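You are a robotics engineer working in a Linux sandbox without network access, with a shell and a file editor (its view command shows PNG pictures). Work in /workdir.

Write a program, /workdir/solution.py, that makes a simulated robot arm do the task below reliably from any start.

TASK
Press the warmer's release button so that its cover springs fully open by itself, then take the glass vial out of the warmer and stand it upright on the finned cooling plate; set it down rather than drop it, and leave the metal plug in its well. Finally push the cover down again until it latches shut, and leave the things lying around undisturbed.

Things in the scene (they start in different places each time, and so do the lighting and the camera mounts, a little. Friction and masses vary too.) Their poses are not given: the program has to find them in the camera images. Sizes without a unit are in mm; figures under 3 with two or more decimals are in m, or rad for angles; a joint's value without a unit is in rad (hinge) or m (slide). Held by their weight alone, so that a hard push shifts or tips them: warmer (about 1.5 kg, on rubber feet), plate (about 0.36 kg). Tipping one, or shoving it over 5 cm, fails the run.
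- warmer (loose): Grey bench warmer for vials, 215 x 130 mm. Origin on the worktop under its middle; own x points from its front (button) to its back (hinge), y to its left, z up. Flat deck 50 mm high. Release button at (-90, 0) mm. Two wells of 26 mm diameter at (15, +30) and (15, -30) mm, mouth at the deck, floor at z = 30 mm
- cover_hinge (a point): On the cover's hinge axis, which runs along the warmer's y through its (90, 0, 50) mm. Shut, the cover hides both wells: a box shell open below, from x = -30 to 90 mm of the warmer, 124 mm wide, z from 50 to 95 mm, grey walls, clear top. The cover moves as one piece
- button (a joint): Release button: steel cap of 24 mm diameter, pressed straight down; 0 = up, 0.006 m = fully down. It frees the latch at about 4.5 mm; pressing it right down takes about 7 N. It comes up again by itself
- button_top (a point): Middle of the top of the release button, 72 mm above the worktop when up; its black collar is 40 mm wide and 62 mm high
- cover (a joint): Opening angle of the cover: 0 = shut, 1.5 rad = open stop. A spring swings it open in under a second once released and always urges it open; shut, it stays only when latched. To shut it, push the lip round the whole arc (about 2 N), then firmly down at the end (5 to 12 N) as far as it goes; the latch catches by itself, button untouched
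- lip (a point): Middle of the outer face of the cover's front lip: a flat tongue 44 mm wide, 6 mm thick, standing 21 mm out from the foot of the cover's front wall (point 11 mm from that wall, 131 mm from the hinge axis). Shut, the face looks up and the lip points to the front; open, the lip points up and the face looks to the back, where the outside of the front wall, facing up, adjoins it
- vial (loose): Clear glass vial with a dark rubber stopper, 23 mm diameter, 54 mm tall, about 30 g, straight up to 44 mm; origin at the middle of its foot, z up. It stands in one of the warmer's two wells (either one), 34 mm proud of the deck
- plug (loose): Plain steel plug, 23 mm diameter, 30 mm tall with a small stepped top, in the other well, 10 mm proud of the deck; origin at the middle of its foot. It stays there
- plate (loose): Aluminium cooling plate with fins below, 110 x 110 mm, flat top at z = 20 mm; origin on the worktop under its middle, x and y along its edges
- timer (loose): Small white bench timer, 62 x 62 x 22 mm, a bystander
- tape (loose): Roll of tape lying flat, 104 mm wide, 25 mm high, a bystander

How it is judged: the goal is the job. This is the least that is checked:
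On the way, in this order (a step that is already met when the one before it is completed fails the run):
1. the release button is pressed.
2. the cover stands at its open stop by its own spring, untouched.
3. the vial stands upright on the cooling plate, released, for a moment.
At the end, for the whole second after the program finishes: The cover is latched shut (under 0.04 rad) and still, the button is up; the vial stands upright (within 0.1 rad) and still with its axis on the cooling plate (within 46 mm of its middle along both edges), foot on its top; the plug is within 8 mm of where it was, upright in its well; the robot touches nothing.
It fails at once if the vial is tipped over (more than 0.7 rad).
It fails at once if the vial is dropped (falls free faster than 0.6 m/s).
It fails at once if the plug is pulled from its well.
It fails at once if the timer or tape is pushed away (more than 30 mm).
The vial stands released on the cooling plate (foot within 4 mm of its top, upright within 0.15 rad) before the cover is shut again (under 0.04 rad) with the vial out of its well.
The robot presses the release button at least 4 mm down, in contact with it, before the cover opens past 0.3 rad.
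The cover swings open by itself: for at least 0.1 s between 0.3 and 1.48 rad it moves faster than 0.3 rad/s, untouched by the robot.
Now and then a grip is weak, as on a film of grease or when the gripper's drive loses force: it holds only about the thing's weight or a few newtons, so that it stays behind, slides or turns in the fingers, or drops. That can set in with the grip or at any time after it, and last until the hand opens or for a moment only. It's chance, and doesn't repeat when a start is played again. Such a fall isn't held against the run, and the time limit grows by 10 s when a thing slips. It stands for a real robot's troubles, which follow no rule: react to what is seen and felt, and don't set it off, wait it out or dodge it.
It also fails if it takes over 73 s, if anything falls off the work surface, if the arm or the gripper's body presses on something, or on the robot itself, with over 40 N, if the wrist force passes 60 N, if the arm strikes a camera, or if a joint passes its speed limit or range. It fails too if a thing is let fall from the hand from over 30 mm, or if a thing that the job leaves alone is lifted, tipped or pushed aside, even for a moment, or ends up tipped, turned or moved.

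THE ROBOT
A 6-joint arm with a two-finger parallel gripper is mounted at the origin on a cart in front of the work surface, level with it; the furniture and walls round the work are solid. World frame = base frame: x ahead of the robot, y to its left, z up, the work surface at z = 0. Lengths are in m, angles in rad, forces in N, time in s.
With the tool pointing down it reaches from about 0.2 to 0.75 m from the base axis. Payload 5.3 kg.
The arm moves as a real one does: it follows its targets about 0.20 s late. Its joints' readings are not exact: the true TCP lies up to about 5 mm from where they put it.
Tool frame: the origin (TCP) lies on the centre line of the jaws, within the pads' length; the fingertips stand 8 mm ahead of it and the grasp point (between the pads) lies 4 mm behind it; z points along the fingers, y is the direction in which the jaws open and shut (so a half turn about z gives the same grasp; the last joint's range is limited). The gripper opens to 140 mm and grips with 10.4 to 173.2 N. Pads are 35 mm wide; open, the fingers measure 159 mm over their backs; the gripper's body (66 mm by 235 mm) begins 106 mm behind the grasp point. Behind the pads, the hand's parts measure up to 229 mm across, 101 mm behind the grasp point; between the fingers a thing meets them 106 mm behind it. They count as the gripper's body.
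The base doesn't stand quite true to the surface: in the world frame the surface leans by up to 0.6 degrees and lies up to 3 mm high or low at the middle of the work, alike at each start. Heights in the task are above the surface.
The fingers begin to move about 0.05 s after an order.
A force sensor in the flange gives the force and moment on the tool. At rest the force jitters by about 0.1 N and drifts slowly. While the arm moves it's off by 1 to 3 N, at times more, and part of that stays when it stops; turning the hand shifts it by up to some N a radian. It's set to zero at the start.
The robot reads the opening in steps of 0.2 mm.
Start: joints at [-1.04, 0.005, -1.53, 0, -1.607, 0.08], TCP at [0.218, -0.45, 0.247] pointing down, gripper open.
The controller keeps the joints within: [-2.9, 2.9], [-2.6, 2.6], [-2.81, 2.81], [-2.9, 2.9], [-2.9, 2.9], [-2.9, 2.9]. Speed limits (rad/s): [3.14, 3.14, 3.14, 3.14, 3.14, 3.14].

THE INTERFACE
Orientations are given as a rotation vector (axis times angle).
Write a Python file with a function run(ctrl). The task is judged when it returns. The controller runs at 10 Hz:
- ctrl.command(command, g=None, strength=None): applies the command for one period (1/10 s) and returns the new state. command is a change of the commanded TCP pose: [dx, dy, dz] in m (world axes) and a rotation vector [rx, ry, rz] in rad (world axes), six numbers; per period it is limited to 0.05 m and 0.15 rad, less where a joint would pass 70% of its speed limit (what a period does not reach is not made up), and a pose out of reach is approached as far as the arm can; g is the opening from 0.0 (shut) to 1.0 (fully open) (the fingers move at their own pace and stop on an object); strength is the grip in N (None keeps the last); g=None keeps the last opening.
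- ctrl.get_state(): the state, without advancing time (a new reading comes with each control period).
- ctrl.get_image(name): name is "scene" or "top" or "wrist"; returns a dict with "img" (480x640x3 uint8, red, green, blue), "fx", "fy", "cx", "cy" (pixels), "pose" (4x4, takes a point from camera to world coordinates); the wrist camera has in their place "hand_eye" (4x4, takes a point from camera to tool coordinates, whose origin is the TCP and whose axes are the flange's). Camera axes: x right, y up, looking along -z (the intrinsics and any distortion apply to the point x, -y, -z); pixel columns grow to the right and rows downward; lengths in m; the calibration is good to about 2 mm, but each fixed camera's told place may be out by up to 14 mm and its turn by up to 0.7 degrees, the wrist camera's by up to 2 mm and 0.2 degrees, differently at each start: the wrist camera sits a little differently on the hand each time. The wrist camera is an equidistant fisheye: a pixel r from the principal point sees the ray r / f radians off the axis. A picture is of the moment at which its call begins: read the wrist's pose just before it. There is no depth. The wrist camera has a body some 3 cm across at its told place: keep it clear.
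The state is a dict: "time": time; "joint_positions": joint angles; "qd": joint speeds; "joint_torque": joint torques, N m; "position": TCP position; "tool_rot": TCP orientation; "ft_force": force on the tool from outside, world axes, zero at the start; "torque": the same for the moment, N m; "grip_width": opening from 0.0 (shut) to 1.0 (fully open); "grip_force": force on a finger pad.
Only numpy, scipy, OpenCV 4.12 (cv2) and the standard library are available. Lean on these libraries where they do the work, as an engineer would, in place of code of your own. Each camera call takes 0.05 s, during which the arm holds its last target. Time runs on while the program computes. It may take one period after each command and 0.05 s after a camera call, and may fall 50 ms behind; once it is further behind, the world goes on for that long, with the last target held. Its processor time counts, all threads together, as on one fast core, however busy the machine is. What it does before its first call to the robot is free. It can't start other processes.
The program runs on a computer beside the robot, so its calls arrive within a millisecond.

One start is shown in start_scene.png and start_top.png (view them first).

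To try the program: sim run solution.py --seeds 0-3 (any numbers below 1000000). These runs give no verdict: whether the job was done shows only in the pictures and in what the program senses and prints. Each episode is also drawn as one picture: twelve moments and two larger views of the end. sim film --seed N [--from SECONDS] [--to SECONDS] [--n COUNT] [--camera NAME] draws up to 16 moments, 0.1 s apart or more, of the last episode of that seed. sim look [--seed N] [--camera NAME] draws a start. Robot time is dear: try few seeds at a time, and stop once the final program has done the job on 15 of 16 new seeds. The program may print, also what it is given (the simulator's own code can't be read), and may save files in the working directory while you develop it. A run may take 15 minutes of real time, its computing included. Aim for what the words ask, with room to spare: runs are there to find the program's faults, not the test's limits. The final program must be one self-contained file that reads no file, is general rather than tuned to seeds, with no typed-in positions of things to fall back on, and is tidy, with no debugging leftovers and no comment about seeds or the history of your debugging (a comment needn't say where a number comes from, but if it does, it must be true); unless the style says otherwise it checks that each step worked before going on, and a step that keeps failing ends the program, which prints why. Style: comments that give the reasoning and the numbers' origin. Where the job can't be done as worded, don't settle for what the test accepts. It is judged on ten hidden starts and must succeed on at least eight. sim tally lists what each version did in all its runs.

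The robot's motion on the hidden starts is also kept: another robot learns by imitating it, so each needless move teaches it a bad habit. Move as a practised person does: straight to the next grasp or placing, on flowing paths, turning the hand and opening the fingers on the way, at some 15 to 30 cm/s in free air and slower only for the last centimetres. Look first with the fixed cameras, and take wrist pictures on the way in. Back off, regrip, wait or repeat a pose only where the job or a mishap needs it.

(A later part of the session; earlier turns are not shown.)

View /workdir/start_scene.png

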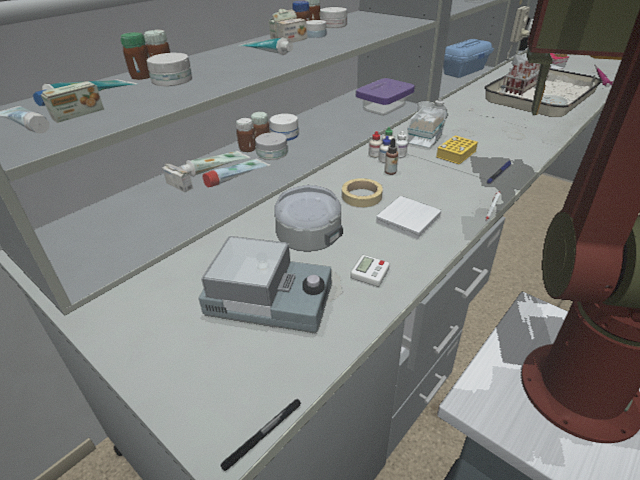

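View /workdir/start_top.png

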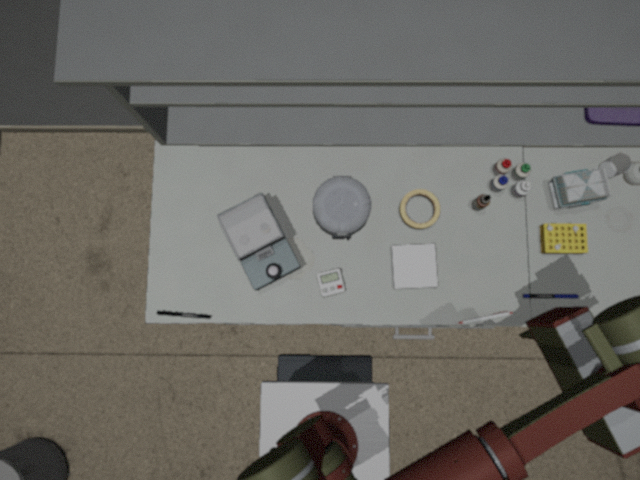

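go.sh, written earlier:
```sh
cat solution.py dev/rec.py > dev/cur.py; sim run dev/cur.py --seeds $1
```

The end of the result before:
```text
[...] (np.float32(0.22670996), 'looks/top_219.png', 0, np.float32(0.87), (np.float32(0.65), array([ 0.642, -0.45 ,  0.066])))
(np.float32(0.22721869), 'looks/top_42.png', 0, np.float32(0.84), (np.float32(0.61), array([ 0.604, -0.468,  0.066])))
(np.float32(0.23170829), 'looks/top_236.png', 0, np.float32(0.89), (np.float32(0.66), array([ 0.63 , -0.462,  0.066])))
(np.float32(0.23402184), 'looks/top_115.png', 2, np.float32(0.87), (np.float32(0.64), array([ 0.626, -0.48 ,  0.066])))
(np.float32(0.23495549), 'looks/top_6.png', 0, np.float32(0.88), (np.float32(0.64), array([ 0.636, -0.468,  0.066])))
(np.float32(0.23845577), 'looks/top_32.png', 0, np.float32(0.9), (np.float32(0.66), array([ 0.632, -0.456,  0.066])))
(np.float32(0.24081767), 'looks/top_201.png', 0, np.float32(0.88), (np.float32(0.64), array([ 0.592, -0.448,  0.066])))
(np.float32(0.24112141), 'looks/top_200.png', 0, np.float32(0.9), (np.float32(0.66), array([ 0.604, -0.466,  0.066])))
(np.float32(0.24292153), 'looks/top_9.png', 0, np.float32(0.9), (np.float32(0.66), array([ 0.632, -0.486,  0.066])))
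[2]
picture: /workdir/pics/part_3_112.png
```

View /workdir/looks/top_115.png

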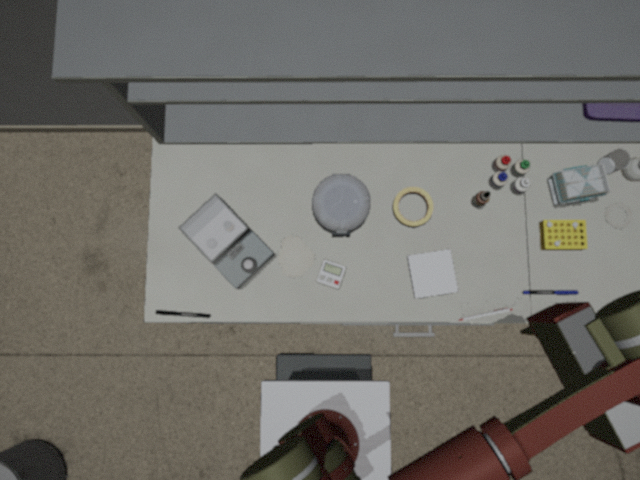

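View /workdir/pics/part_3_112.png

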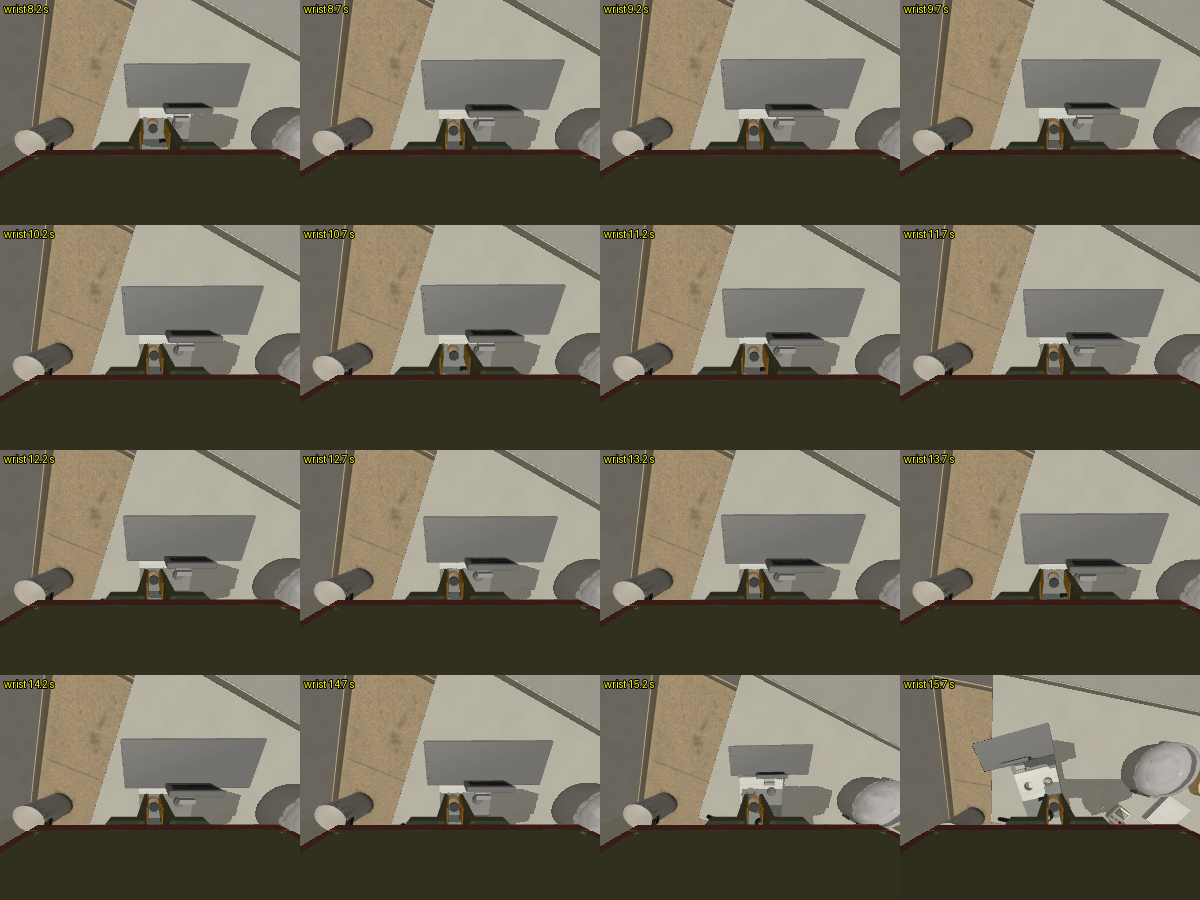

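```bash
cd /workdir; PYTHONPATH=dev python3 - <<'E'
from ed import *
between("def find_warmer","def square_scores",'''def find_warmer(top):
    """Try the shut warmer's outline in every direction about each likely button. Glare can pale
    the collar, so many are tried if need be. In pictures the warmer mostly scores over 0.8 and
    clutter under 0.7."""
    edges = warmer_edges(np.array([0.0, 0.0, 1000.0]), shut=True)
    best, warmer = 0.6, None
    for button in collars(top, BENCH_MIDDLE, BENCH_HALF, 0.002, 20):
        for yaw in np.arange(-np.pi / 2, np.pi / 2, 0.03):
            pose = pose_from_button(button, yaw)
            support = edge_support(top, to_world(pose, edges)).sum() / len(edges)
            if support > best:
                best, warmer = support, pose
        if best > 0.78:
            break
    if warmer is None:
        raise Failure("the top camera doesn't show the warmer")
    return warmer


''')
save()
E
cat > dev/t6.py <<'E'
import sys,pickle,glob,time;sys.path.insert(0,'.')
from solution import *
d=pickle.load(open(glob.glob('data/start*')[0],'rb'));W=[];P=[];T=[]
for f in sorted(glob.glob('looks/top_*')):
    v=View(dict(d['top'],img=cv2.imread(f)[...,::-1].copy()));t=time.time();w=find_warmer(v);T.append(time.time()-t);W.append(w);P.append(plate_candidates(v,w)[0])
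    if not(.33<P[-1][0]<.48 and -.37<P[-1][1]<-.14):print(f,plate_candidates(v,w))
print(len(W),np.min(W,0),np.max(W,0),np.min(P,0),np.max(P,0),np.median(T),max(T))
E
python3 dev/t6.py
cat >> dev/rec.py <<'E'
_s=Job.stopper_in_hand
def _s2(self,v):
    r=_s(self,v);print('%.0f/%.0f'%(r*1e3,self.arm.grips[-1]),end=' ');return r
Job.stopper_in_hand=_s2
_f=fit_edges
def fit_edges(*a,**k):
    r=_f(*a,**k);print('[%d %.2f]'%(len(a[1](np.array(a[2],float))),r[1]),end=' ');return r
E
sh dev/go.sh 112,115
```

```text
160 [0.42701677 0.15401292 0.         0.34920367] [0.50729068 0.33001292 0.         0.82920367] [ 0.3525 -0.34    0.      0.    ] [ 0.4475     -0.1575      0.          1.50534648] 0.24625003337860107 0.3173820972442627
seed 112: ran (28.31 s, 0.21 s of it while the program computed)
  peaks (forces smoothed over 0.04 s; joint_speed as a share of its limit): {'wrist_N': 23.29, 'joint_speed': 0.25}
  printed:
    [56 0.95] [56 0.86] [56 0.95] [40 0.82] [154 0.75] [154 0.73] [154 0.64] [170 0.75] 26/25 28/1 The vial did not reach the plate; looking for it.
    28/25 28/2 The vial did not reach the plate; looking for it.
    28/25 29/25 28/25 29/25 26/25 28/25 28/25 28/10 22/25 20/25 22/25 The grip weakened on the way; the vial slid about 7 mm.
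    [170 0.62] [170 0.87] /workdir/data/run_2217489.pk
seed 115: ran (23.31 s, 0.31 s of it while the program computed)
  peaks (forces smoothed over 0.04 s; joint_speed as a share of its limit): {'wrist_N': 21.45, 'joint_speed': 0.21}
  printed:
    [56 1.00] [56 0.50] [56 0.50] [56 0.00] [40 0.82] [154 0.61] [154 0.69] [154 0.82] [170 0.78] 20/25 20/25 22/25 22/25 22/25 22/25 22/25 18/25 18/25 18/25 18/25 18/25 The grip weakened on the way; the vial slid about 2 mm.
    [170 0.70] [170 0.87] /workdir/data/run_2217208.pk
seed 112 drawn, picture: /workdir/pics/film_35_112.png
seed 115 drawn, picture: /workdir/pics/film_35_115.png
2 run
```

```bash
cd /workdir; python3 dev/log.py data/run_2217489.pk "[(8.2,18.5)]"; echo;  python3 dev/log.py data/run_2217208.pk "[(8.2,14.2)]" | awk '{print $1,$(NF-1),$NF}' | tr '\n' '|'; python3 - <<'E'
import pickle,cv2,numpy as np
I=[]
log,sh=pickle.load(open('/workdir/data/run_2217208.pk','rb'))
for n,st,im in sh:
    if 8<st['time']<14: I.append(cv2.resize(im['img'][230:360,290:390,::-1],None,fx=3,fy=3,interpolation=cv2.INTER_CUBIC))
I=I[:12];cv2.imwrite('/workdir/m.png',np.vstack([np.hstack(I[:6]),np.hstack(I[6:])]))
E
```

View /workdir/m.png

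```text
8.26 [480.8 318.9  62.6] [481.3 318.4  66.9] [-1.1  0.3 -0.6] g 46.0 46.1 0.0
8.36 [480.8 318.9  62.6] [481.2 318.5  64.7] [-1.0  0.6  0.2] g 46.0 46.1 0.0
8.46 [480.8 318.9  62.6] [481.2 318.5  63.9] [-1.3  0.6  0.5] g 46.0 46.1 0.0
8.56 [480.8 318.9  62.6] [481.2 318.5  63.6] [-1.4  0.6  0.5] g 0.0 39.4 0.0
8.66 [480.8 318.9  62.6] [481.1 318.5  63.4] [-0.9  0.3  1.4] g 0.0 22.4 25.0
8.76 [480.8 318.9  62.6] [481.2 318.5  63.4] [-1.5  0.1  2.2] g 0.0 22.4 25.0
8.91 [480.8 318.9  65.2] [481.1 318.5  63.4] [-1.0  0.7  0.7] g 0.0 22.8 1.8
9.01 [480.8 318.9  72.6] [481.1 318.5  63.4] [-1.2  0.5  0.7] g 0.0 22.8 1.0
9.11 [480.8 318.9  72.6] [480.5 318.0  63.4] [-1.1  0.6 -0.8] g 0.0 22.8 1.0
9.26 [480.8 318.9  70.1] [479.2 317.0  65.7] [-1.2  1.1 -0.5] g 0.0 22.8 1.0
9.36 [480.8 318.9  67.6] [479.6 317.3  66.5] [-1.3  0.7  0.3] g 0.0 22.8 1.0
9.46 [480.8 318.9  66.4] [479.7 317.4  66.7] [-1.0  0.8 -0.1] g 0.0 22.8 1.0
9.56 [480.8 318.9  65.2] [479.8 317.5  67.2] [-1.5  0.5 -0.2] g 0.0 22.8 1.0
9.66 [480.8 318.9  64.0] [479.8 317.5  67.4] [-1.4  0.3 -0.2] g 0.0 22.8 1.0
9.76 [480.8 318.9  62.8] [481.3 318.6  67.4] [-1.2  0.3  0.0] g 0.0 22.8 1.0
9.86 [480.8 318.9  61.6] [482.6 319.6  67.3] [-1.5 -0.0  0.9] g 0.0 22.8 1.0
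9.96 [480.8 318.9  60.4] [482.5 319.5  66.0] [-1.8  0.4 -0.0] g 0.0 22.8 1.0
10.06 [480.8 318.9  59.2] [482.1 319.3  64.6] [-1.4  0.9  0.3] g 0.0 22.8 1.0
10.16 [480.8 318.9  58.0] [481.9 319.1  63.5] [-1.0  0.7  0.6] g 0.0 22.8 1.0
10.26 [480.8 318.9  63.5] [481.8 319.0  62.7] [-1.6  0.4  0.1] g 0.0 22.8 1.0
10.36 [480.8 318.9  63.5] [481.8 319.0  62.7] [-1.4  0.7  0.6] g 46.0 29.2 0.0
10.46 [480.8 318.9  63.5] [481.8 319.0  62.7] [-1.3  0.7  0.3] g 46.0 43.6 0.0
10.56 [480.8 318.9  63.5] [481.8 319.0  62.7] [-1.3  0.7  0.2] g 46.0 45.6 0.0
10.66 [480.8 318.9  63.5] [480.8 318.3  62.7] [-0.9  0.7  0.0] g 46.0 45.9 0.0
10.81 [482.5 319.7  62.7] [480.2 317.8  62.9] [-2.3  0.3 -0.2] g 46.0 46.1 0.0
10.91 [482.8 319.9  62.6] [481.3 318.7  63.6] [-1.0  0.7  0.1] g 46.0 46.1 0.0
11.01 [482.8 319.9  62.6] [482.2 319.3  63.6] [-1.2  0.4  0.1] g 46.0 46.1 0.0
11.11 [482.8 319.9  62.6] [482.5 319.6  63.4] [-1.2  0.2  0.2] g 0.0 39.4 0.0
11.21 [482.8 319.9  62.6] [482.4 320.1  63.2] [-1.2  0.6  0.6] g 0.0 22.4 25.0
11.31 [482.8 319.9  62.6] [482.5 320.2  63.2] [-1.4  0.5  1.1] g 0.0 22.4 25.0
11.46 [482.8 319.9  65.2] [482.4 320.2  63.2] [-1.2  0.4 -0.5] g 0.0 22.8 3.1
11.56 [482.8 319.9  72.6] [482.2 320.0  63.9] [-1.1  0.5 -0.9] g 0.0 22.8 2.5
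11.66 [482.8 319.9  72.6] [481.9 319.7  66.1] [-1.3  0.7 -0.1] g 0.0 22.8 2.5
11.76 [482.8 319.9  72.6] [481.7 319.6  67.7] [-1.2  0.1 -0.1] g 0.0 22.8 2.5
11.91 [482.8 319.9  70.1] [481.6 319.5  68.9] [-1.1  0.4 -0.5] g 0.0 22.8 2.5
12.01 [482.8 319.9  68.1] [481.8 319.6  69.7] [-1.1  0.6 -0.7] g 0.0 22.8 2.5
12.11 [482.8 319.9  66.9] [481.9 319.7  70.0] [-1.2  0.6 -0.4] g 0.0 22.8 2.5
12.21 [482.8 319.9  65.7] [481.9 319.7  70.1] [-2.5 -0.6 -0.2] g 0.0 22.8 2.5
12.31 [482.8 319.9  64.5] [483.4 320.9  69.9] [-1.2  0.8 -0.2] g 0.0 22.8 2.5
12.41 [482.8 319.9  63.3] [483.4 320.9  68.4] [-1.5  0.6 -0.7] g 0.0 22.8 2.5
12.51 [482.8 319.9  62.1] [483.2 320.7  66.9] [-1.5  0.5 -0.2] g 0.0 22.8 2.5
12.61 [482.8 319.9  60.9] [483.1 320.5  65.8] [-1.2  0.0  0.3] g 0.0 22.8 2.5
12.71 [482.8 319.9  59.7] [483.3 320.2  64.8] [-1.3  0.3  0.0] g 0.0 22.8 2.5
12.81 [482.8 319.9  58.5] [483.5 320.2  64.0] [-1.4  0.3  0.5] g 0.0 22.8 2.5
12.91 [482.8 319.9  57.3] [483.6 320.3  63.3] [-1.9  0.1  1.2] g 0.0 22.8 2.5
13.01 [482.8 319.9  63.3] [483.5 320.2  61.8] [-1.6 -0.2  0.0] g 0.0 22.8 2.5
13.11 [482.8 319.9  63.3] [483.4 320.1  61.6] [-0.8  0.4  0.4] g 46.0 29.2 0.0
13.21 [482.8 319.9  63.3] [483.4 320.1  61.6] [-1.1 -0.1  0.5] g 46.0 43.6 0.0
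13.31 [482.8 319.9  63.3] [483.0 319.8  61.6] [-1.3  0.4  0.5] g 46.0 45.6 0.0
13.41 [482.8 319.9  63.3] [481.9 319.0  61.6] [-1.3  0.4  0.2] g 46.0 45.9 0.0
13.56 [482.8 319.9  62.6] [482.2 319.2  62.6] [-0.8  0.6  0.1] g 46.0 46.1 0.0
13.66 [482.8 319.9  62.6] [482.5 319.4  62.7] [-1.4  0.4 -0.1] g 46.0 46.1 0.0
13.76 [482.8 319.9  62.6] [482.6 319.5  62.6] [-1.7  0.7 -0.1] g 0.0 39.4 0.0
13.86 [482.8 319.9  62.6] [482.7 319.6  62.7] [-1.2  0.2 -0.1] g 0.0 22.4 25.0
13.96 [482.8 319.9  62.6] [482.7 319.6  62.8] [-1.6 -0.0 -0.1] g 0.0 22.4 25.0
14.11 [482.8 319.9  65.2] [482.7 319.6  62.9] [-1.1  0.2 -0.2] g 0.0 22.4 25.0
14.21 [482.8 319.9  72.6] [482.5 319.4  63.7] [-0.9  0.4 -0.5] g 0.0 22.4 25.0
14.36 [482.8 319.9  93.2] [481.9 318.9  67.4] [-1.1  1.2 -2.1] g 0.0 22.4 25.0
14.46 [482.8 319.9 108.5] [481.5 318.7  76.9] [-0.9  0.5 -2.6] g 0.0 22.4 25.0
14.56 [482.8 319.9 118.7] [482.4 319.3  92.3] [-1.8  0.8 -0.6] g 0.0 22.4 25.0
14.71 [482.6 317.0 125.7] [483.1 319.9 111.3] [-1.1 -0.3  0.9] g 0.0 22.4 25.0
14.81 [482.1 309.5 128.1] [482.6 318.7 119.1] [-0.7  0.7 -0.2] g 0.0 22.4 25.0
14.91 [481.3 298.3 130.1] [482.6 314.6 124.9] [-1.5  1.6 -1.8] g 0.0 22.4 25.0
15.06 [479.7 274.6 132.7] [484.4 304.9 132.4] [-1.1  3.1  0.8] g 0.0 22.4 25.0
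15.16 [478.3 254.7 134.0] [482.7 290.6 133.4] [-1.6  2.2 -0.3] g 0.0 22.4 25.0
15.26 [476.9 234.4 135.0] [480.9 272.1 134.4] [-1.4  0.7 -1.2] g 0.0 22.4 25.0
15.41 [474.9 204.0 136.3] [478.8 245.3 136.0] [-1.1  1.9 -0.6] g 0.0 22.4 25.0
15.51 [473.5 183.6 137.0] [477.3 224.9 136.8] [-1.8  1.8 -0.4] g 0.0 22.4 25.0
15.61 [472.1 163.3 137.4] [475.9 203.3 137.6] [-1.4  1.7  0.3] g 0.0 22.4 25.0
15.76 [470.0 132.8 138.1] [474.0 174.7 138.5] [-1.1  2.2 -1.1] g 0.0 22.4 25.0
15.86 [468.6 112.5 138.4] [472.9 154.2 138.9] [-0.4  0.9 -0.3] g 0.0 22.4 25.0
15.96 [467.2  92.2 138.5] [471.4 132.4 139.4] [-0.3  1.5  1.6] g 0.0 22.4 25.0
16.11 [465.1  61.6 138.1] [469.1 103.6 139.7] [-0.6  2.5  0.5] g 0.0 22.4 25.0
16.21 [463.7  41.3 137.7] [467.9  83.0 139.6] [-1.0  1.1  0.4] g 0.0 22.4 25.0
16.31 [462.4  21.0 137.4] [466.4  61.3 139.4] [-0.3 -0.1 -0.4] g 0.0 22.6 10.3
16.46 [460.3  -9.5 136.8] [464.2  32.5 138.9] [-0.9  1.2 -0.9] g 0.0 22.4 25.0
16.56 [458.9 -29.8 136.2] [462.7  11.9 138.6] [0.6 0.1 0.7] g 0.0 22.4 25.0
16.66 [457.5 -50.1 135.4] [460.9  -9.8 138.1] [ 0.5  0.2 -0.1] g 0.0 22.4 25.0
16.81 [455.4 -80.6 135.3] [458.1 -38.5 137.3] [-0.7  1.3 -1.1] g 0.0 22.4 25.0
16.91 [ 454.0 -100.9  134.5] [455.9 -59.0 137.3] [-0.0  0.4 -1.0] g 0.0 22.4 25.0
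17.01 [ 452.6 -121.2  132.8] [452.5 -80.5 137.0] [-1.2  1.9  0.5] g 0.0 22.4 25.0
17.16 [ 450.7 -149.0  130.5] [ 447.4 -108.3  134.9] [ 0.6  1.7 -0.4] g 0.0 22.4 25.0
17.26 [ 449.8 -163.0  128.0] [ 445.5 -127.1  133.6] [ 0.6 -0.6 -0.1] g 0.0 22.4 25.0
17.36 [ 449.1 -173.1  124.0] [ 444.4 -144.9  131.6] [ 0.1 -0.4  0.3] g 0.0 22.4 25.0
17.51 [ 448.7 -178.8  114.8] [ 444.7 -163.8  127.3] [-0.5 -0.1  0.5] g 0.0 22.4 25.0
17.61 [ 448.7 -178.8  103.5] [ 446.9 -171.6  122.3] [-0.6 -1.2 -0.4] g 0.0 22.4 25.0
17.71 [ 448.7 -178.8   88.3] [ 451.0 -176.7  116.0] [ 0.8 -0.5  2.4] g 0.0 22.4 25.0
17.81 [ 448.7 -178.8   76.8] [ 451.3 -178.6  103.7] [ 0.7 -0.7  0.3] g 0.0 22.4 25.0
17.91 [ 448.7 -178.8   70.2] [ 450.2 -179.1   90.2] [ 0.1 -0.3 -0.4] g 0.0 22.4 25.0
18.01 [ 448.7 -178.8   68.6] [ 449.3 -179.1   79.7] [ 0.4  0.2 -0.7] g 0.0 22.4 25.0
18.11 [ 448.7 -178.8   67.4] [ 448.9 -179.1   73.5] [ 0.5  0.2 -0.5] g 0.0 22.4 25.0
18.21 [ 448.7 -178.8   66.2] [ 448.9 -179.1   70.3] [-0.2  0.0 -0.6] g 0.0 22.4 25.0
18.31 [ 448.7 -178.8   65.0] [ 448.9 -179.2   68.4] [-0.1 -0.1 -0.4] g 0.0 22.4 25.0
18.41 [ 448.7 -178.8   63.8] [ 448.9 -179.2   66.9] [ 0.0 -0.2  0.2] g 0.0 22.4 25.0

8.26 46.1 0.0|8.36 46.1 0.0|8.46 46.1 0.0|8.56 46.1 0.0|8.66 39.4 0.0|8.76 22.4 25.0|8.86 22.4 25.0|9.01 22.4 25.0|9.11 22.4 25.0|9.26 22.4 25.0|9.36 22.4 25.0|9.46 22.4 25.0|9.61 22.4 25.0|9.71 22.4 25.0|9.81 22.4 25.0|9.96 22.4 25.0|10.06 22.4 25.0|10.16 22.4 25.0|10.31 22.4 25.0|10.41 22.4 25.0|10.51 22.4 25.0|10.66 22.4 25.0|10.76 22.4 25.0|10.86 22.4 25.0|11.01 22.8 1.5|11.11 22.4 25.0|11.21 22.4 25.0|11.36 22.4 25.0|11.46 22.4 25.0|11.56 22.4 25.0|11.71 22.4 25.0|11.81 22.4 25.0|11.91 22.4 25.0|12.06 22.4 25.0|12.16 22.4 25.0|12.26 22.4 25.0|12.41 22.4 25.0|12.51 22.4 25.0|12.61 22.4 25.0|12.76 22.4 25.0|12.86 22.4 25.0|12.96 22.4 25.0|13.06 22.4 25.0|13.16 22.4 25.0|13.26 22.4 25.0|13.36 22.4 25.0|13.46 22.4 25.0|13.56 22.4 25.0|13.66 22.4 25.0|13.76 22.4 25.0|13.86 28.8 0.0|13.96 43.6 0.0|14.06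 45.6 0.0|14.16 45.9 0.0|
```

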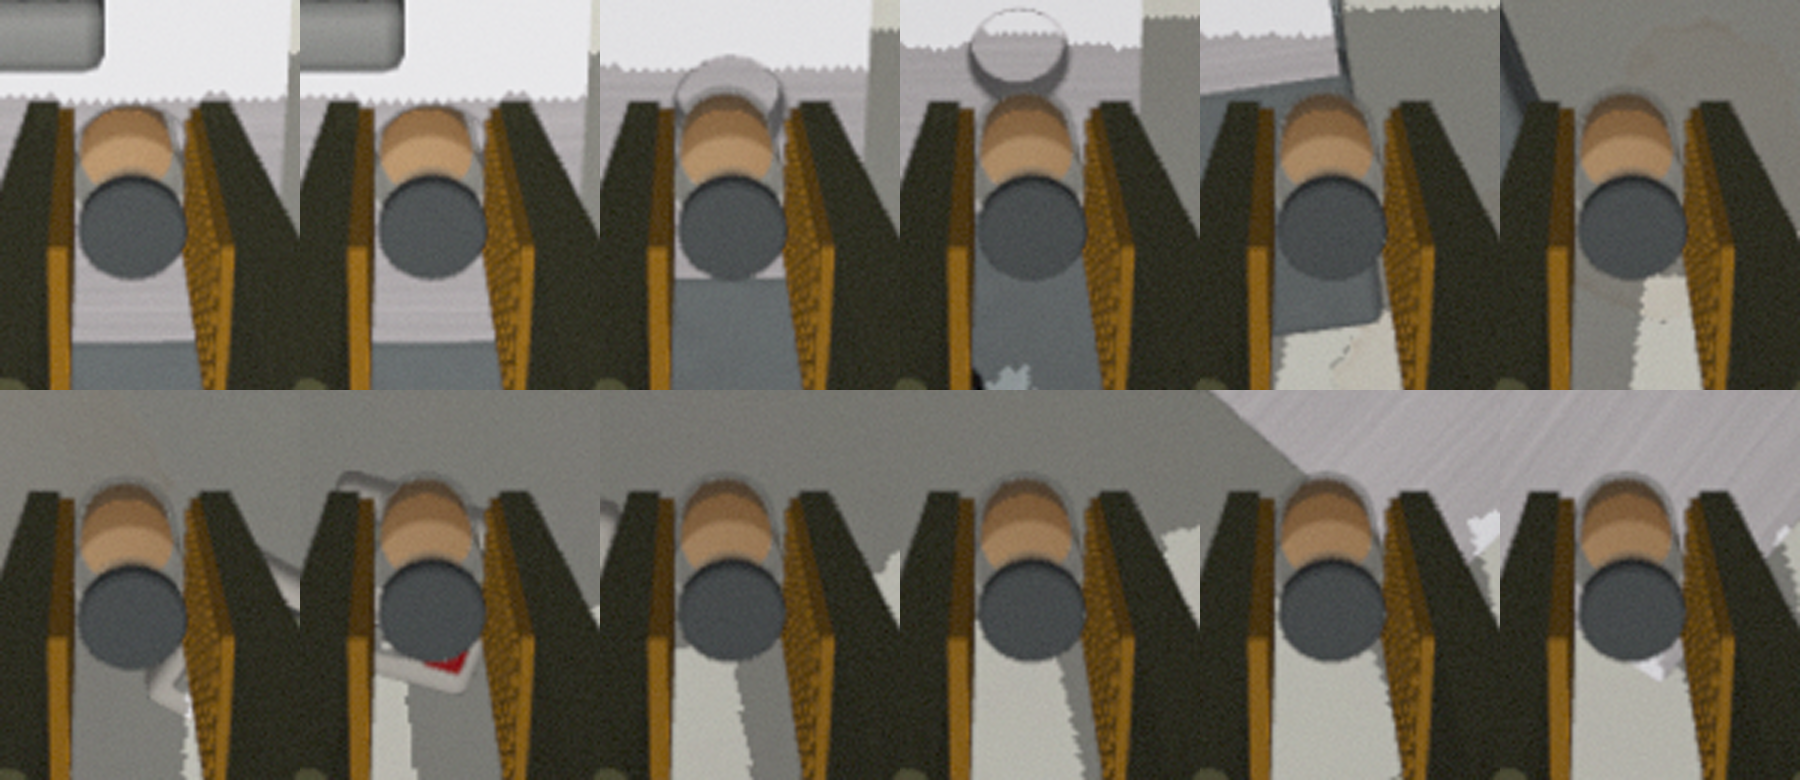

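```bash
cd /workdir; PYTHONPATH=dev python3 - <<'E'
from ed import *
sub("TRIES = 4","TRIES = 5                                       # per step; weak grips can come several in a row")
sub("np.arange(0, VIAL_HEIGHT - GRASP_HEIGHT + 0.006, 0.5 * MM)","np.arange(-0.006, VIAL_HEIGHT - GRASP_HEIGHT + 0.008, 0.5 * MM)")
save()
E
sim run solution.py --seeds 300-305 | grep -v drawn; python3 dev/ends.py $(seq 300 305)
```

View /workdir/m.png

```text
seed 300: ran (23.32 s, 0.33 s of it while the program computed)
  peaks (forces smoothed over 0.04 s; joint_speed as a share of its limit): {'wrist_N': 23.32, 'joint_speed': 0.23}
seed 301: ran (22.58 s, 0.33 s of it while the program computed)
  peaks (forces smoothed over 0.04 s; joint_speed as a share of its limit): {'wrist_N': 18.23, 'joint_speed': 0.19}
seed 302: ran (23.64 s, 0.34 s of it while the program computed)
  peaks (forces smoothed over 0.04 s; joint_speed as a share of its limit): {'wrist_N': 20.11, 'joint_speed': 0.21}
seed 303: ran (25.19 s, 0.29 s of it while the program computed)
  peaks (forces smoothed over 0.04 s; joint_speed as a share of its limit): {'wrist_N': 24.19, 'joint_speed': 0.22}
  printed:
    The vial did not reach the plate; looking for it.
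seed 304: ran (23.8 s, 0.2 s of it while the program computed)
  peaks (forces smoothed over 0.04 s; joint_speed as a share of its limit): {'wrist_N': 21.65, 'joint_speed': 0.23}
seed 305: ran (23.7 s, 0.2 s of it while the program computed)
  peaks (forces smoothed over 0.04 s; joint_speed as a share of its limit): {'wrist_N': 20.2, 'joint_speed': 0.22}
6 run
```

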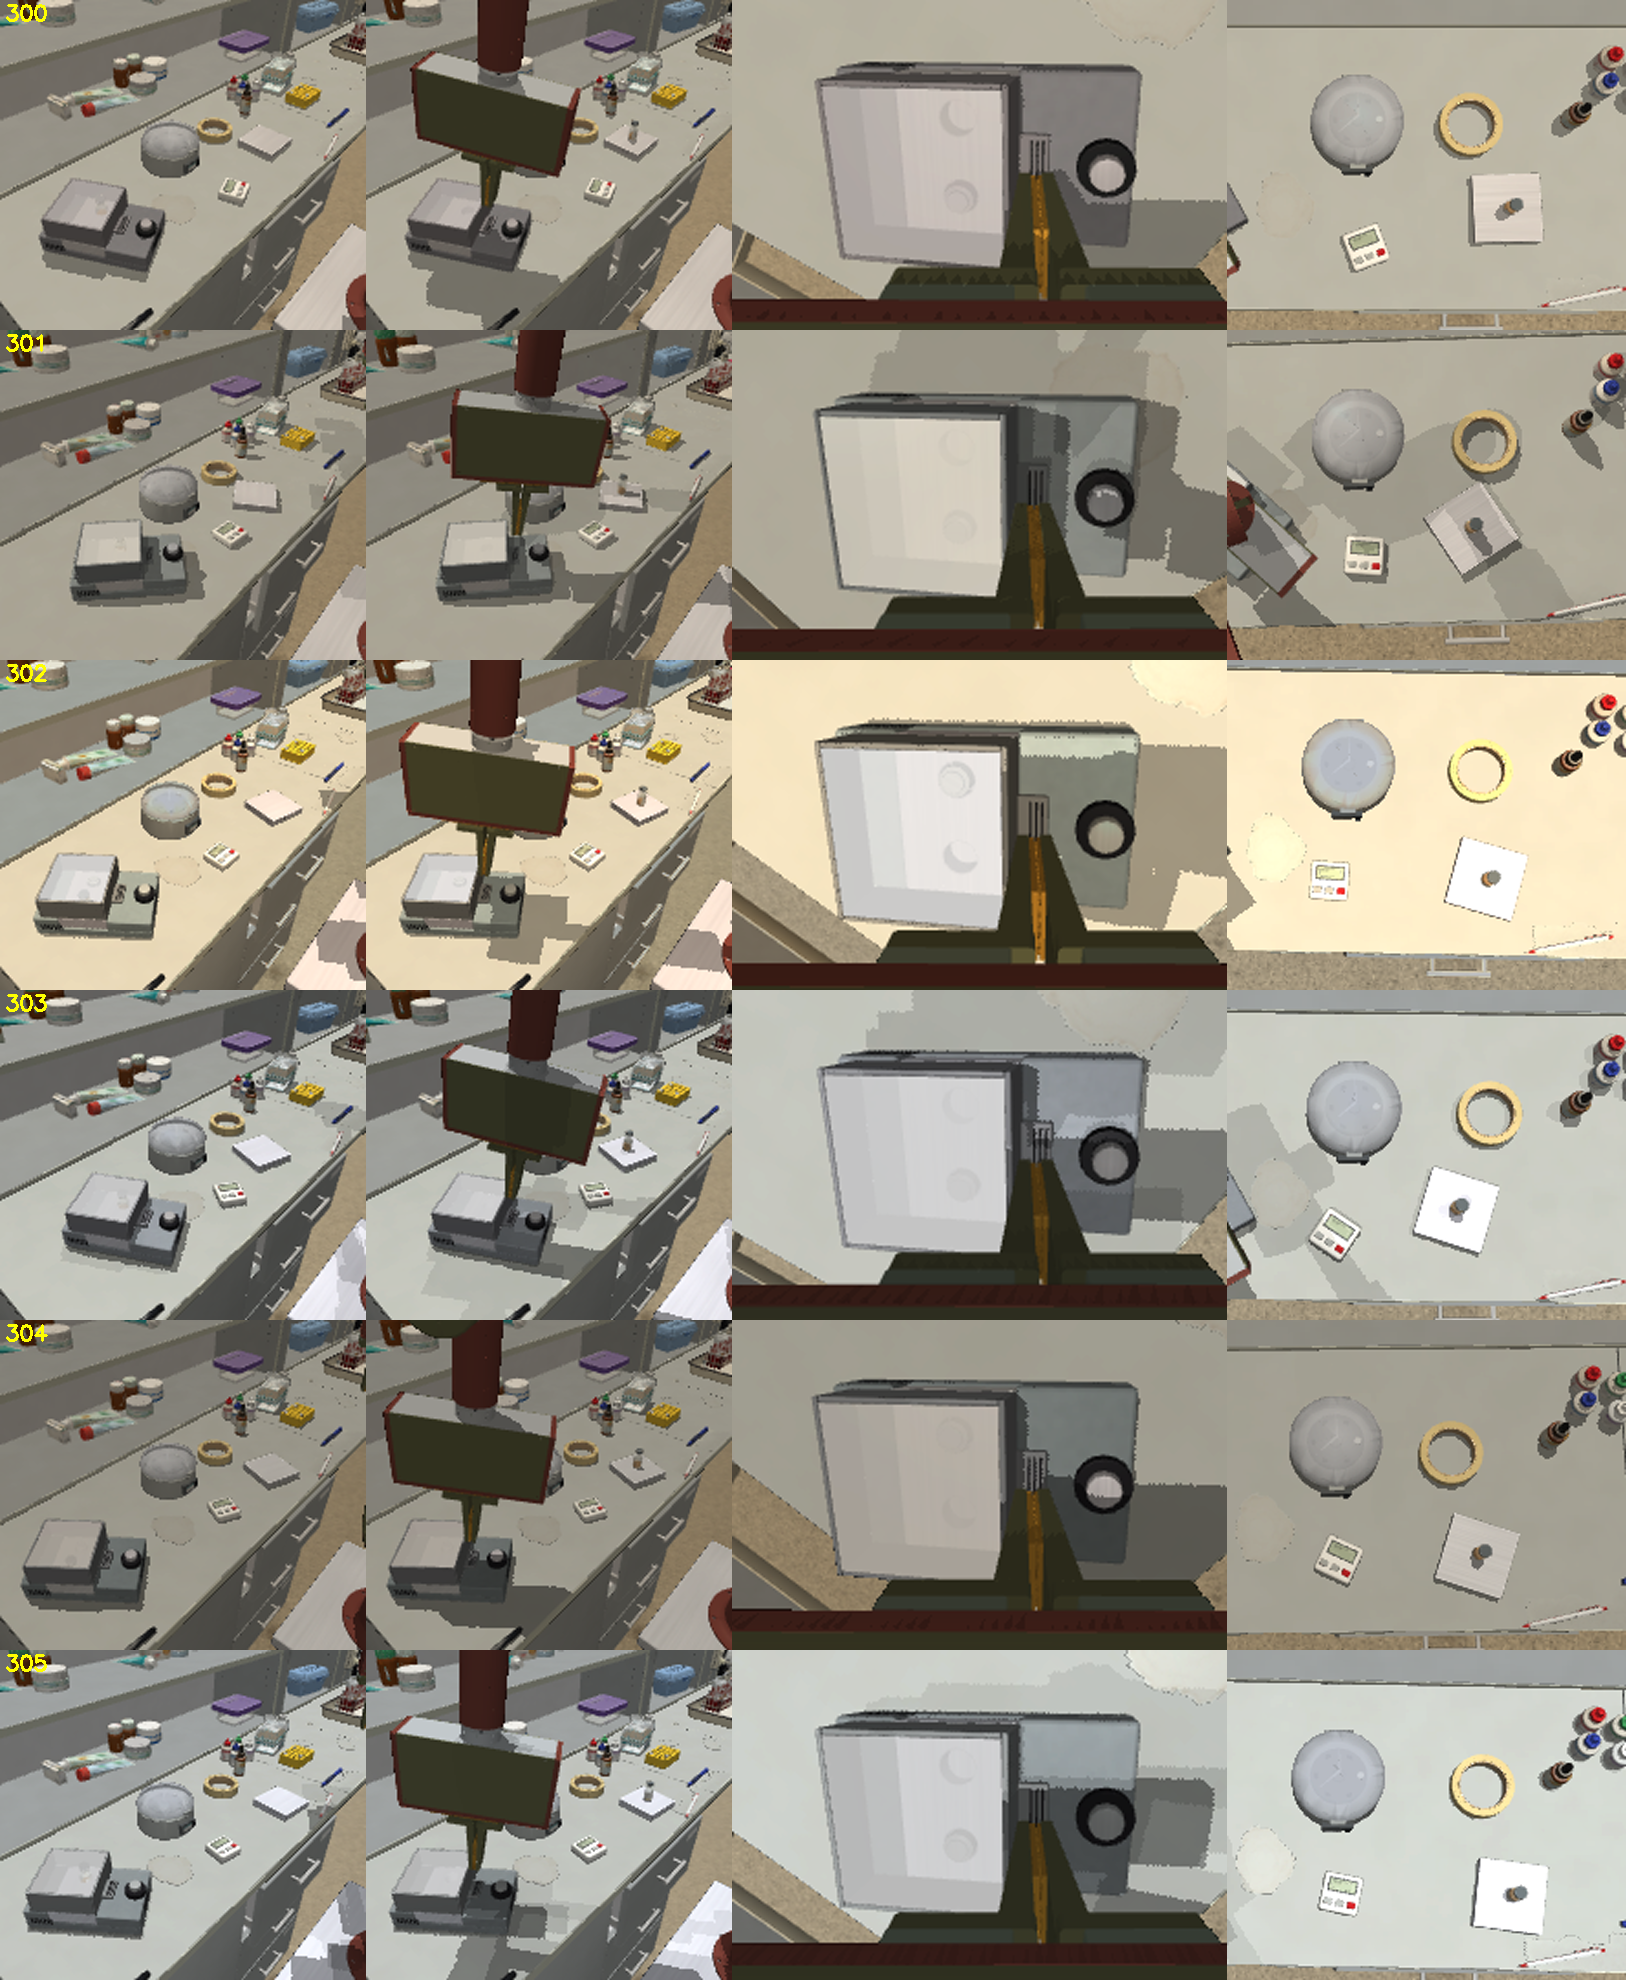

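```bash
cd /workdir; sim run solution.py --seeds 306-310 | grep -v drawn; python3 dev/ends.py $(seq 306 310); mv m.png m2.png; sim run solution.py --seeds 311-315 | grep -v drawn; python3 dev/ends.py $(seq 311 315); sim tally | tail -1; grep -n -i -E "print|seed|open\(" solution.py
```

View /workdir/m2.png

View /workdir/m.png

```text
seed 306: ran (23.06 s, 0.36 s of it while the program computed)
  peaks (forces smoothed over 0.04 s; joint_speed as a share of its limit): {'wrist_N': 18.1, 'joint_speed': 0.2}
seed 307: ran (23.33 s, 0.33 s of it while the program computed)
  peaks (forces smoothed over 0.04 s; joint_speed as a share of its limit): {'wrist_N': 20.3, 'joint_speed': 0.21}
seed 308: ran (23.41 s, 0.36 s of it while the program computed)
  peaks (forces smoothed over 0.04 s; joint_speed as a share of its limit): {'wrist_N': 17.04, 'joint_speed': 0.21}
seed 309: ran (22.87 s, 0.17 s of it while the program computed)
  peaks (forces smoothed over 0.04 s; joint_speed as a share of its limit): {'wrist_N': 19.84, 'joint_speed': 0.19}
  printed:
    The grip weakened on the way; the vial slid about 12 mm.
seed 310: ran (23.73 s, 0.23 s of it while the program computed)
  peaks (forces smoothed over 0.04 s; joint_speed as a share of its limit): {'wrist_N': 17.02, 'joint_speed': 0.22}
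5 run
seed 311: ran (23.68 s, 0.38 s of it while the program computed)
  peaks (forces smoothed over 0.04 s; joint_speed as a share of its limit): {'wrist_N': 27.45, 'joint_speed': 0.21}
seed 312: ran (22.59 s, 0.39 s of it while the program computed)
  peaks (forces smoothed over 0.04 s; joint_speed as a share of its limit): {'wrist_N': 21.71, 'joint_speed': 0.23}
seed 313: ran (22.71 s, 0.26 s of it while the program computed)
  peaks (forces smoothed over 0.04 s; joint_speed as a share of its limit): {'wrist_N': 20.91, 'joint_speed': 0.22}
seed 314: ran (23.52 s, 0.17 s of it while the program computed)
  peaks (forces smoothed over 0.04 s; joint_speed as a share of its limit): {'wrist_N': 16.57, 'joint_speed': 0.22}
seed 315: ran (23.22 s, 0.22 s of it while the program computed)
  peaks (forces smoothed over 0.04 s; joint_speed as a share of its limit): {'wrist_N': 23.14, 'joint_speed': 0.22}
5 run
version 14, solution.py as it stands: 16 runs, on seeds 300-315; peak wrist force 27 N, highest fall 0 mm, largest shift of a thing to be left alone 0 mm
711:                print(f"The grip weakened on the way; the vial slid about {slide() / MM:.0f} mm.")
825:            print("The vial did not reach the plate; looking for it.")
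883:        print("Stopped:", reason)
```

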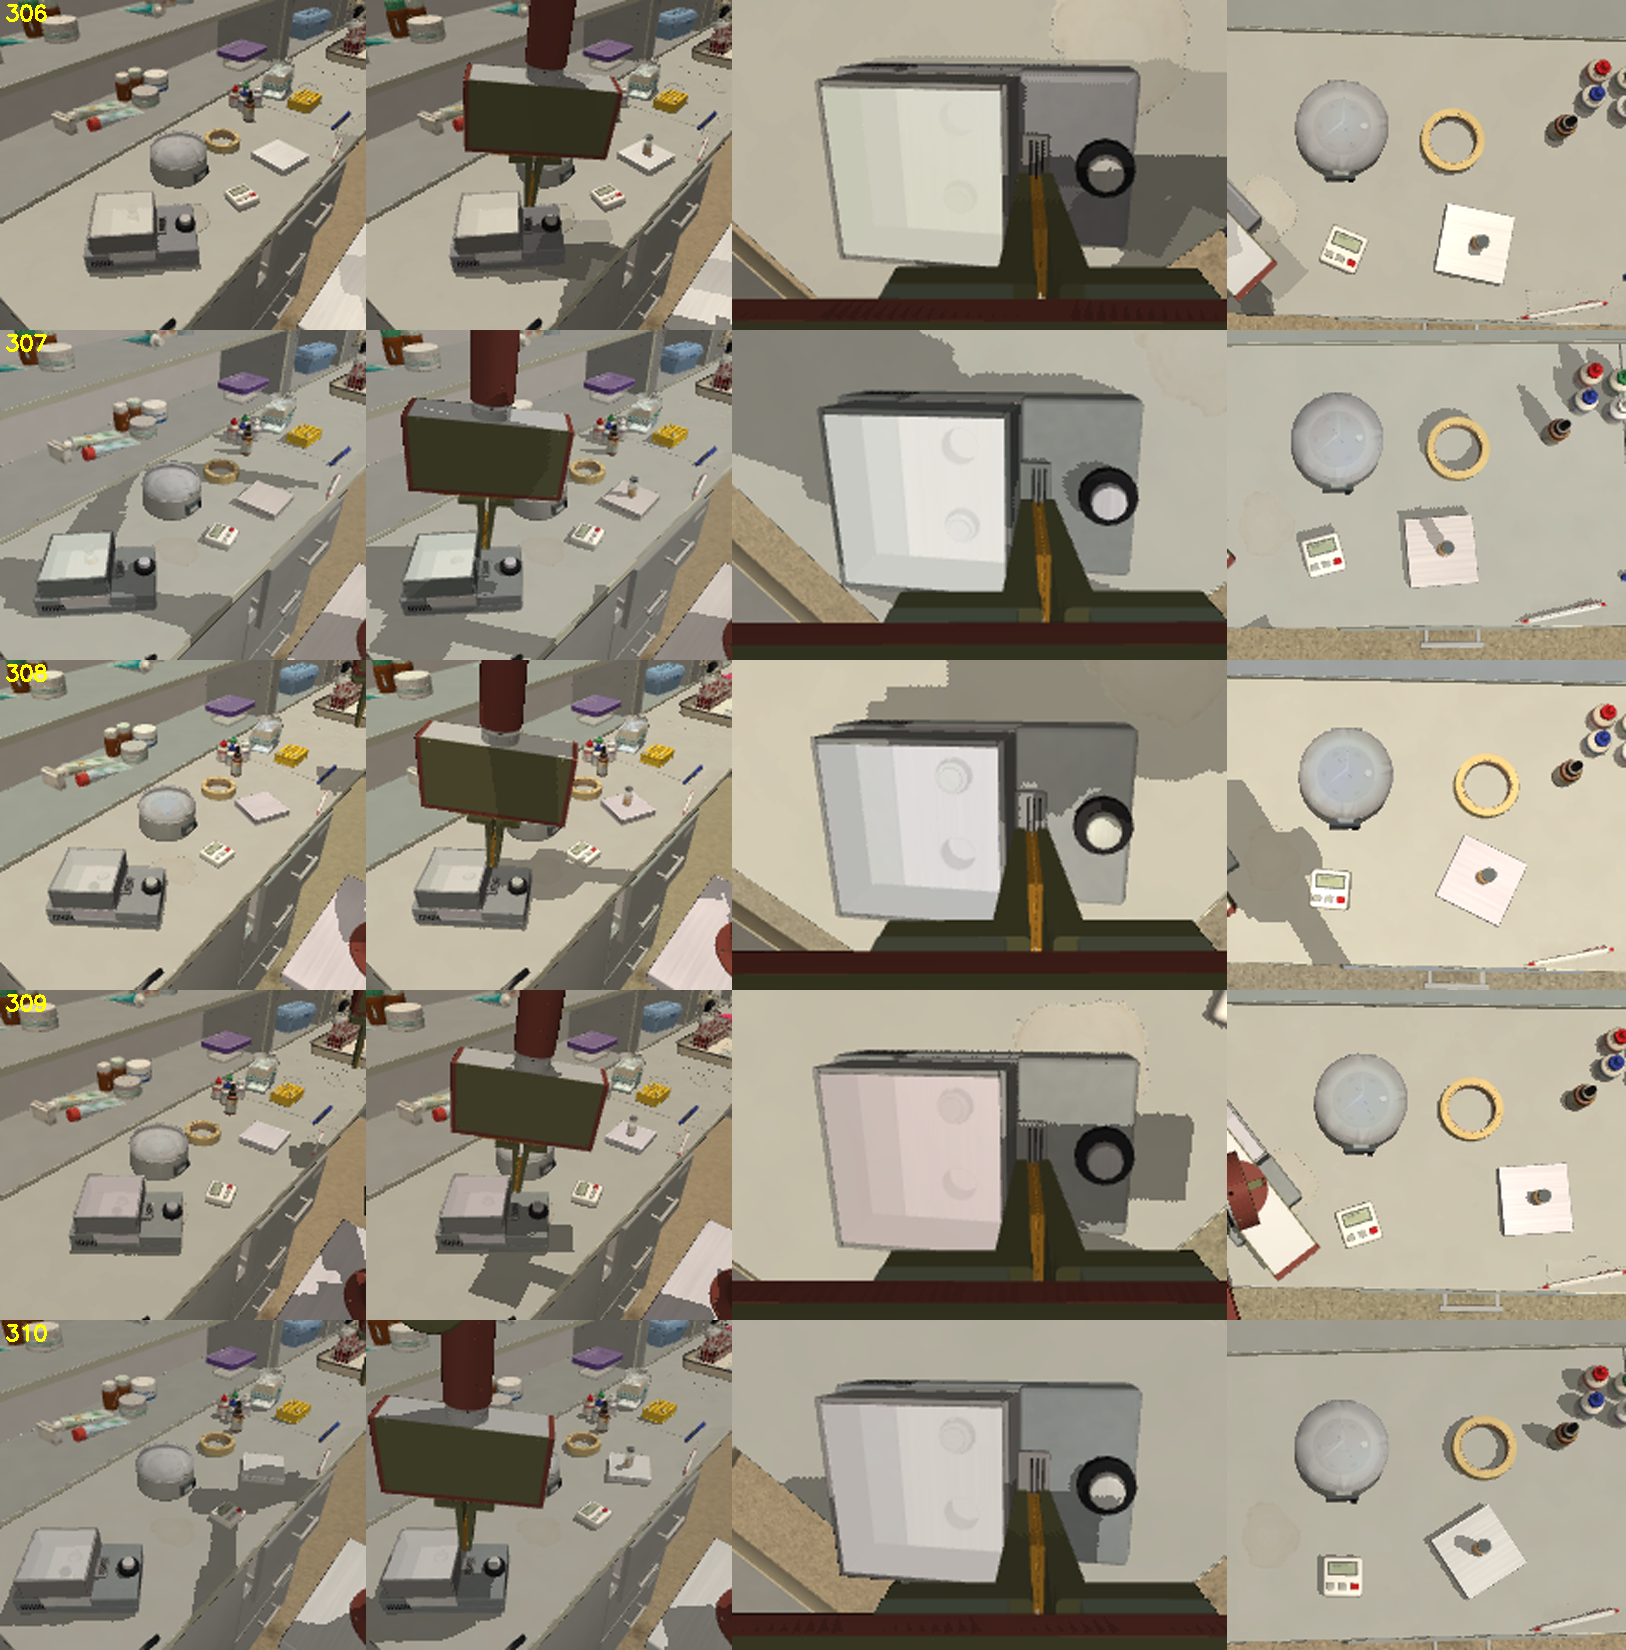

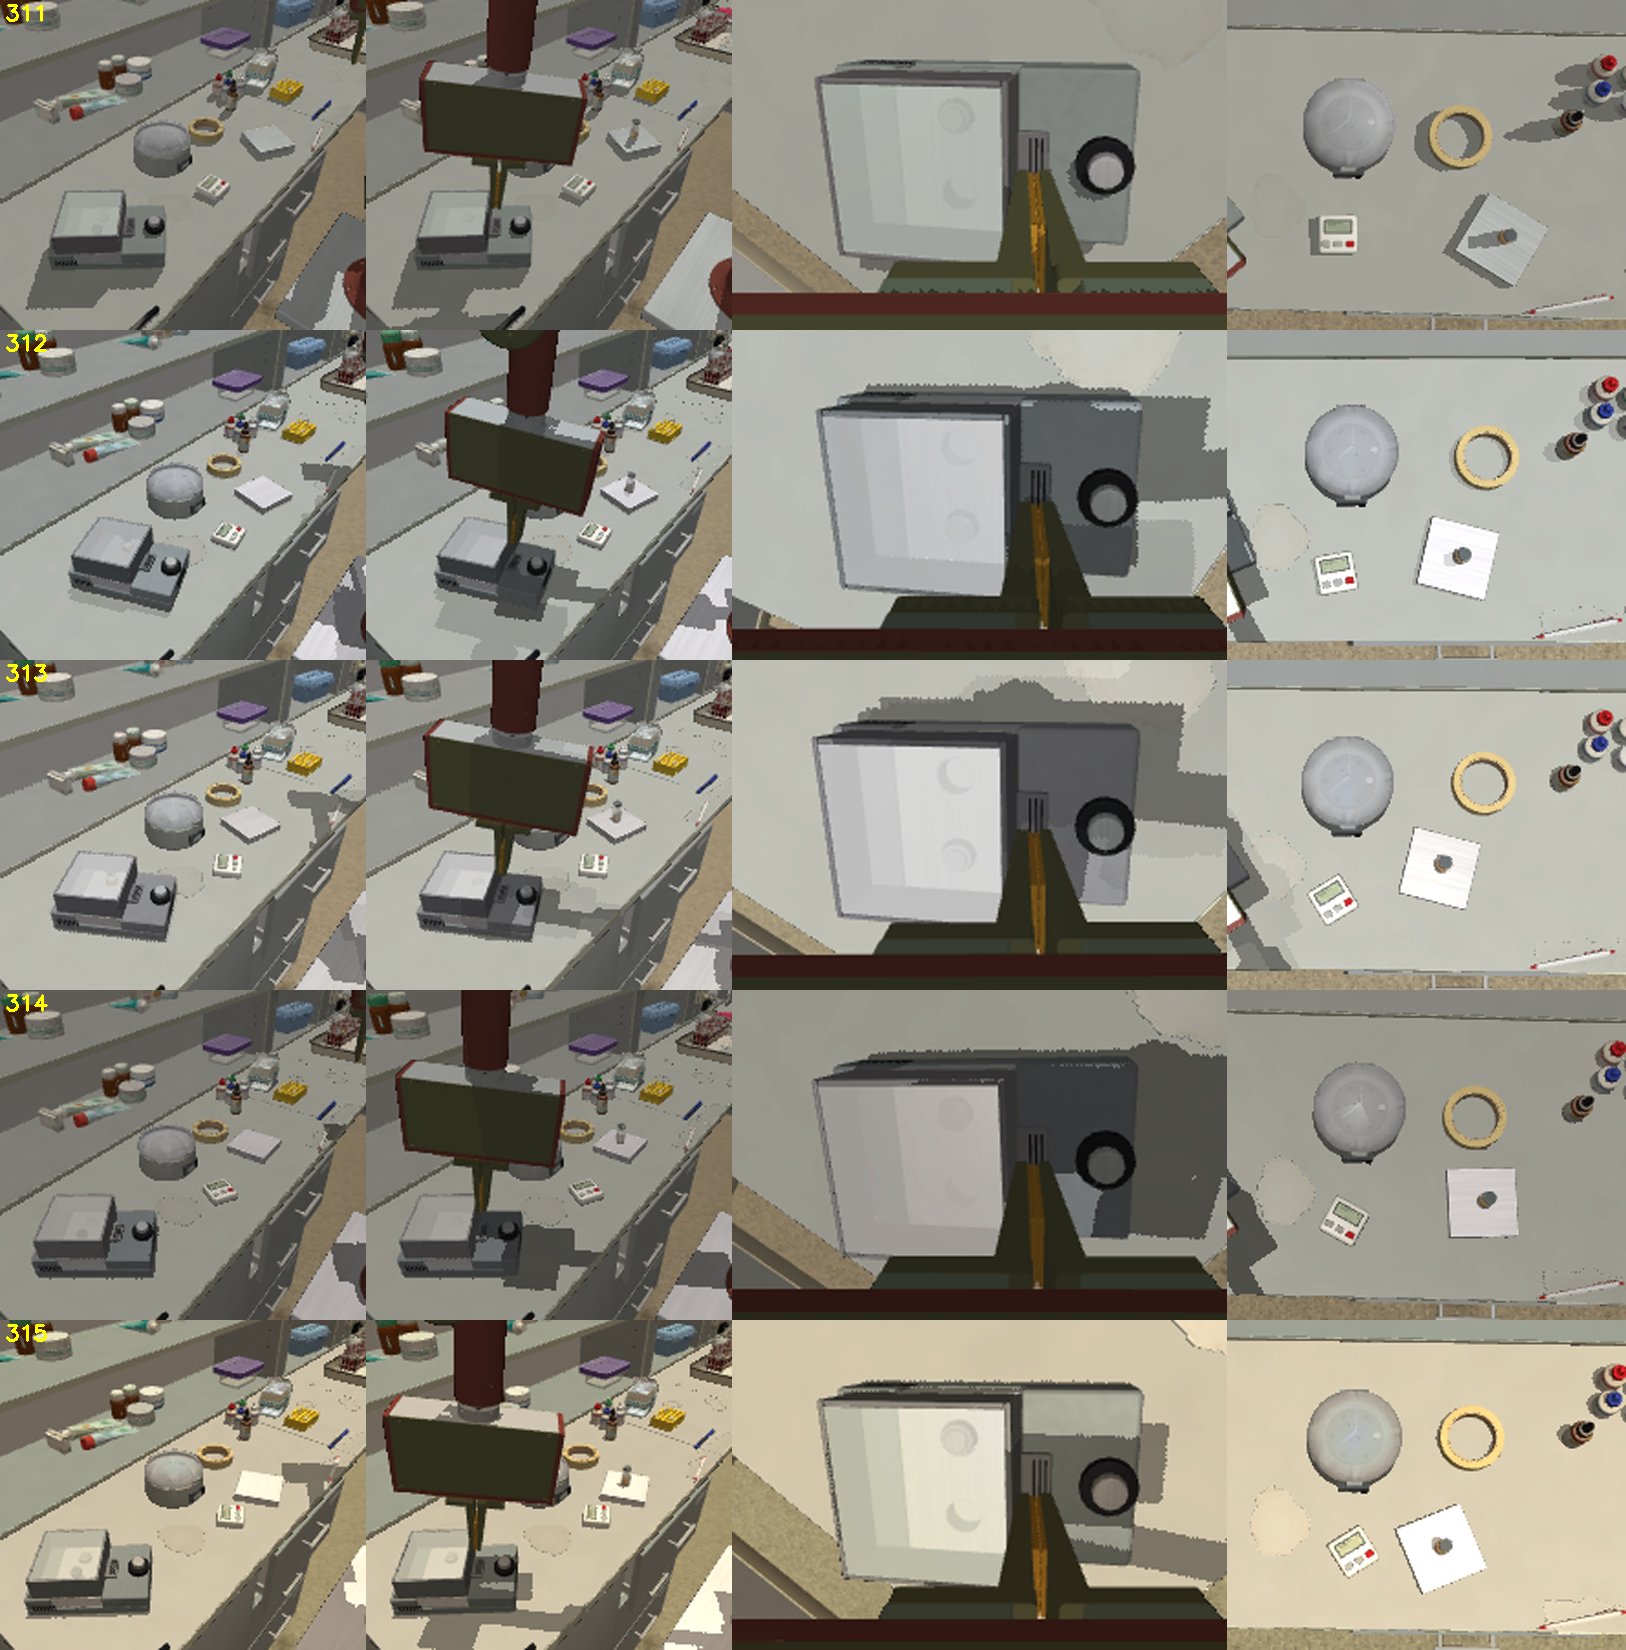

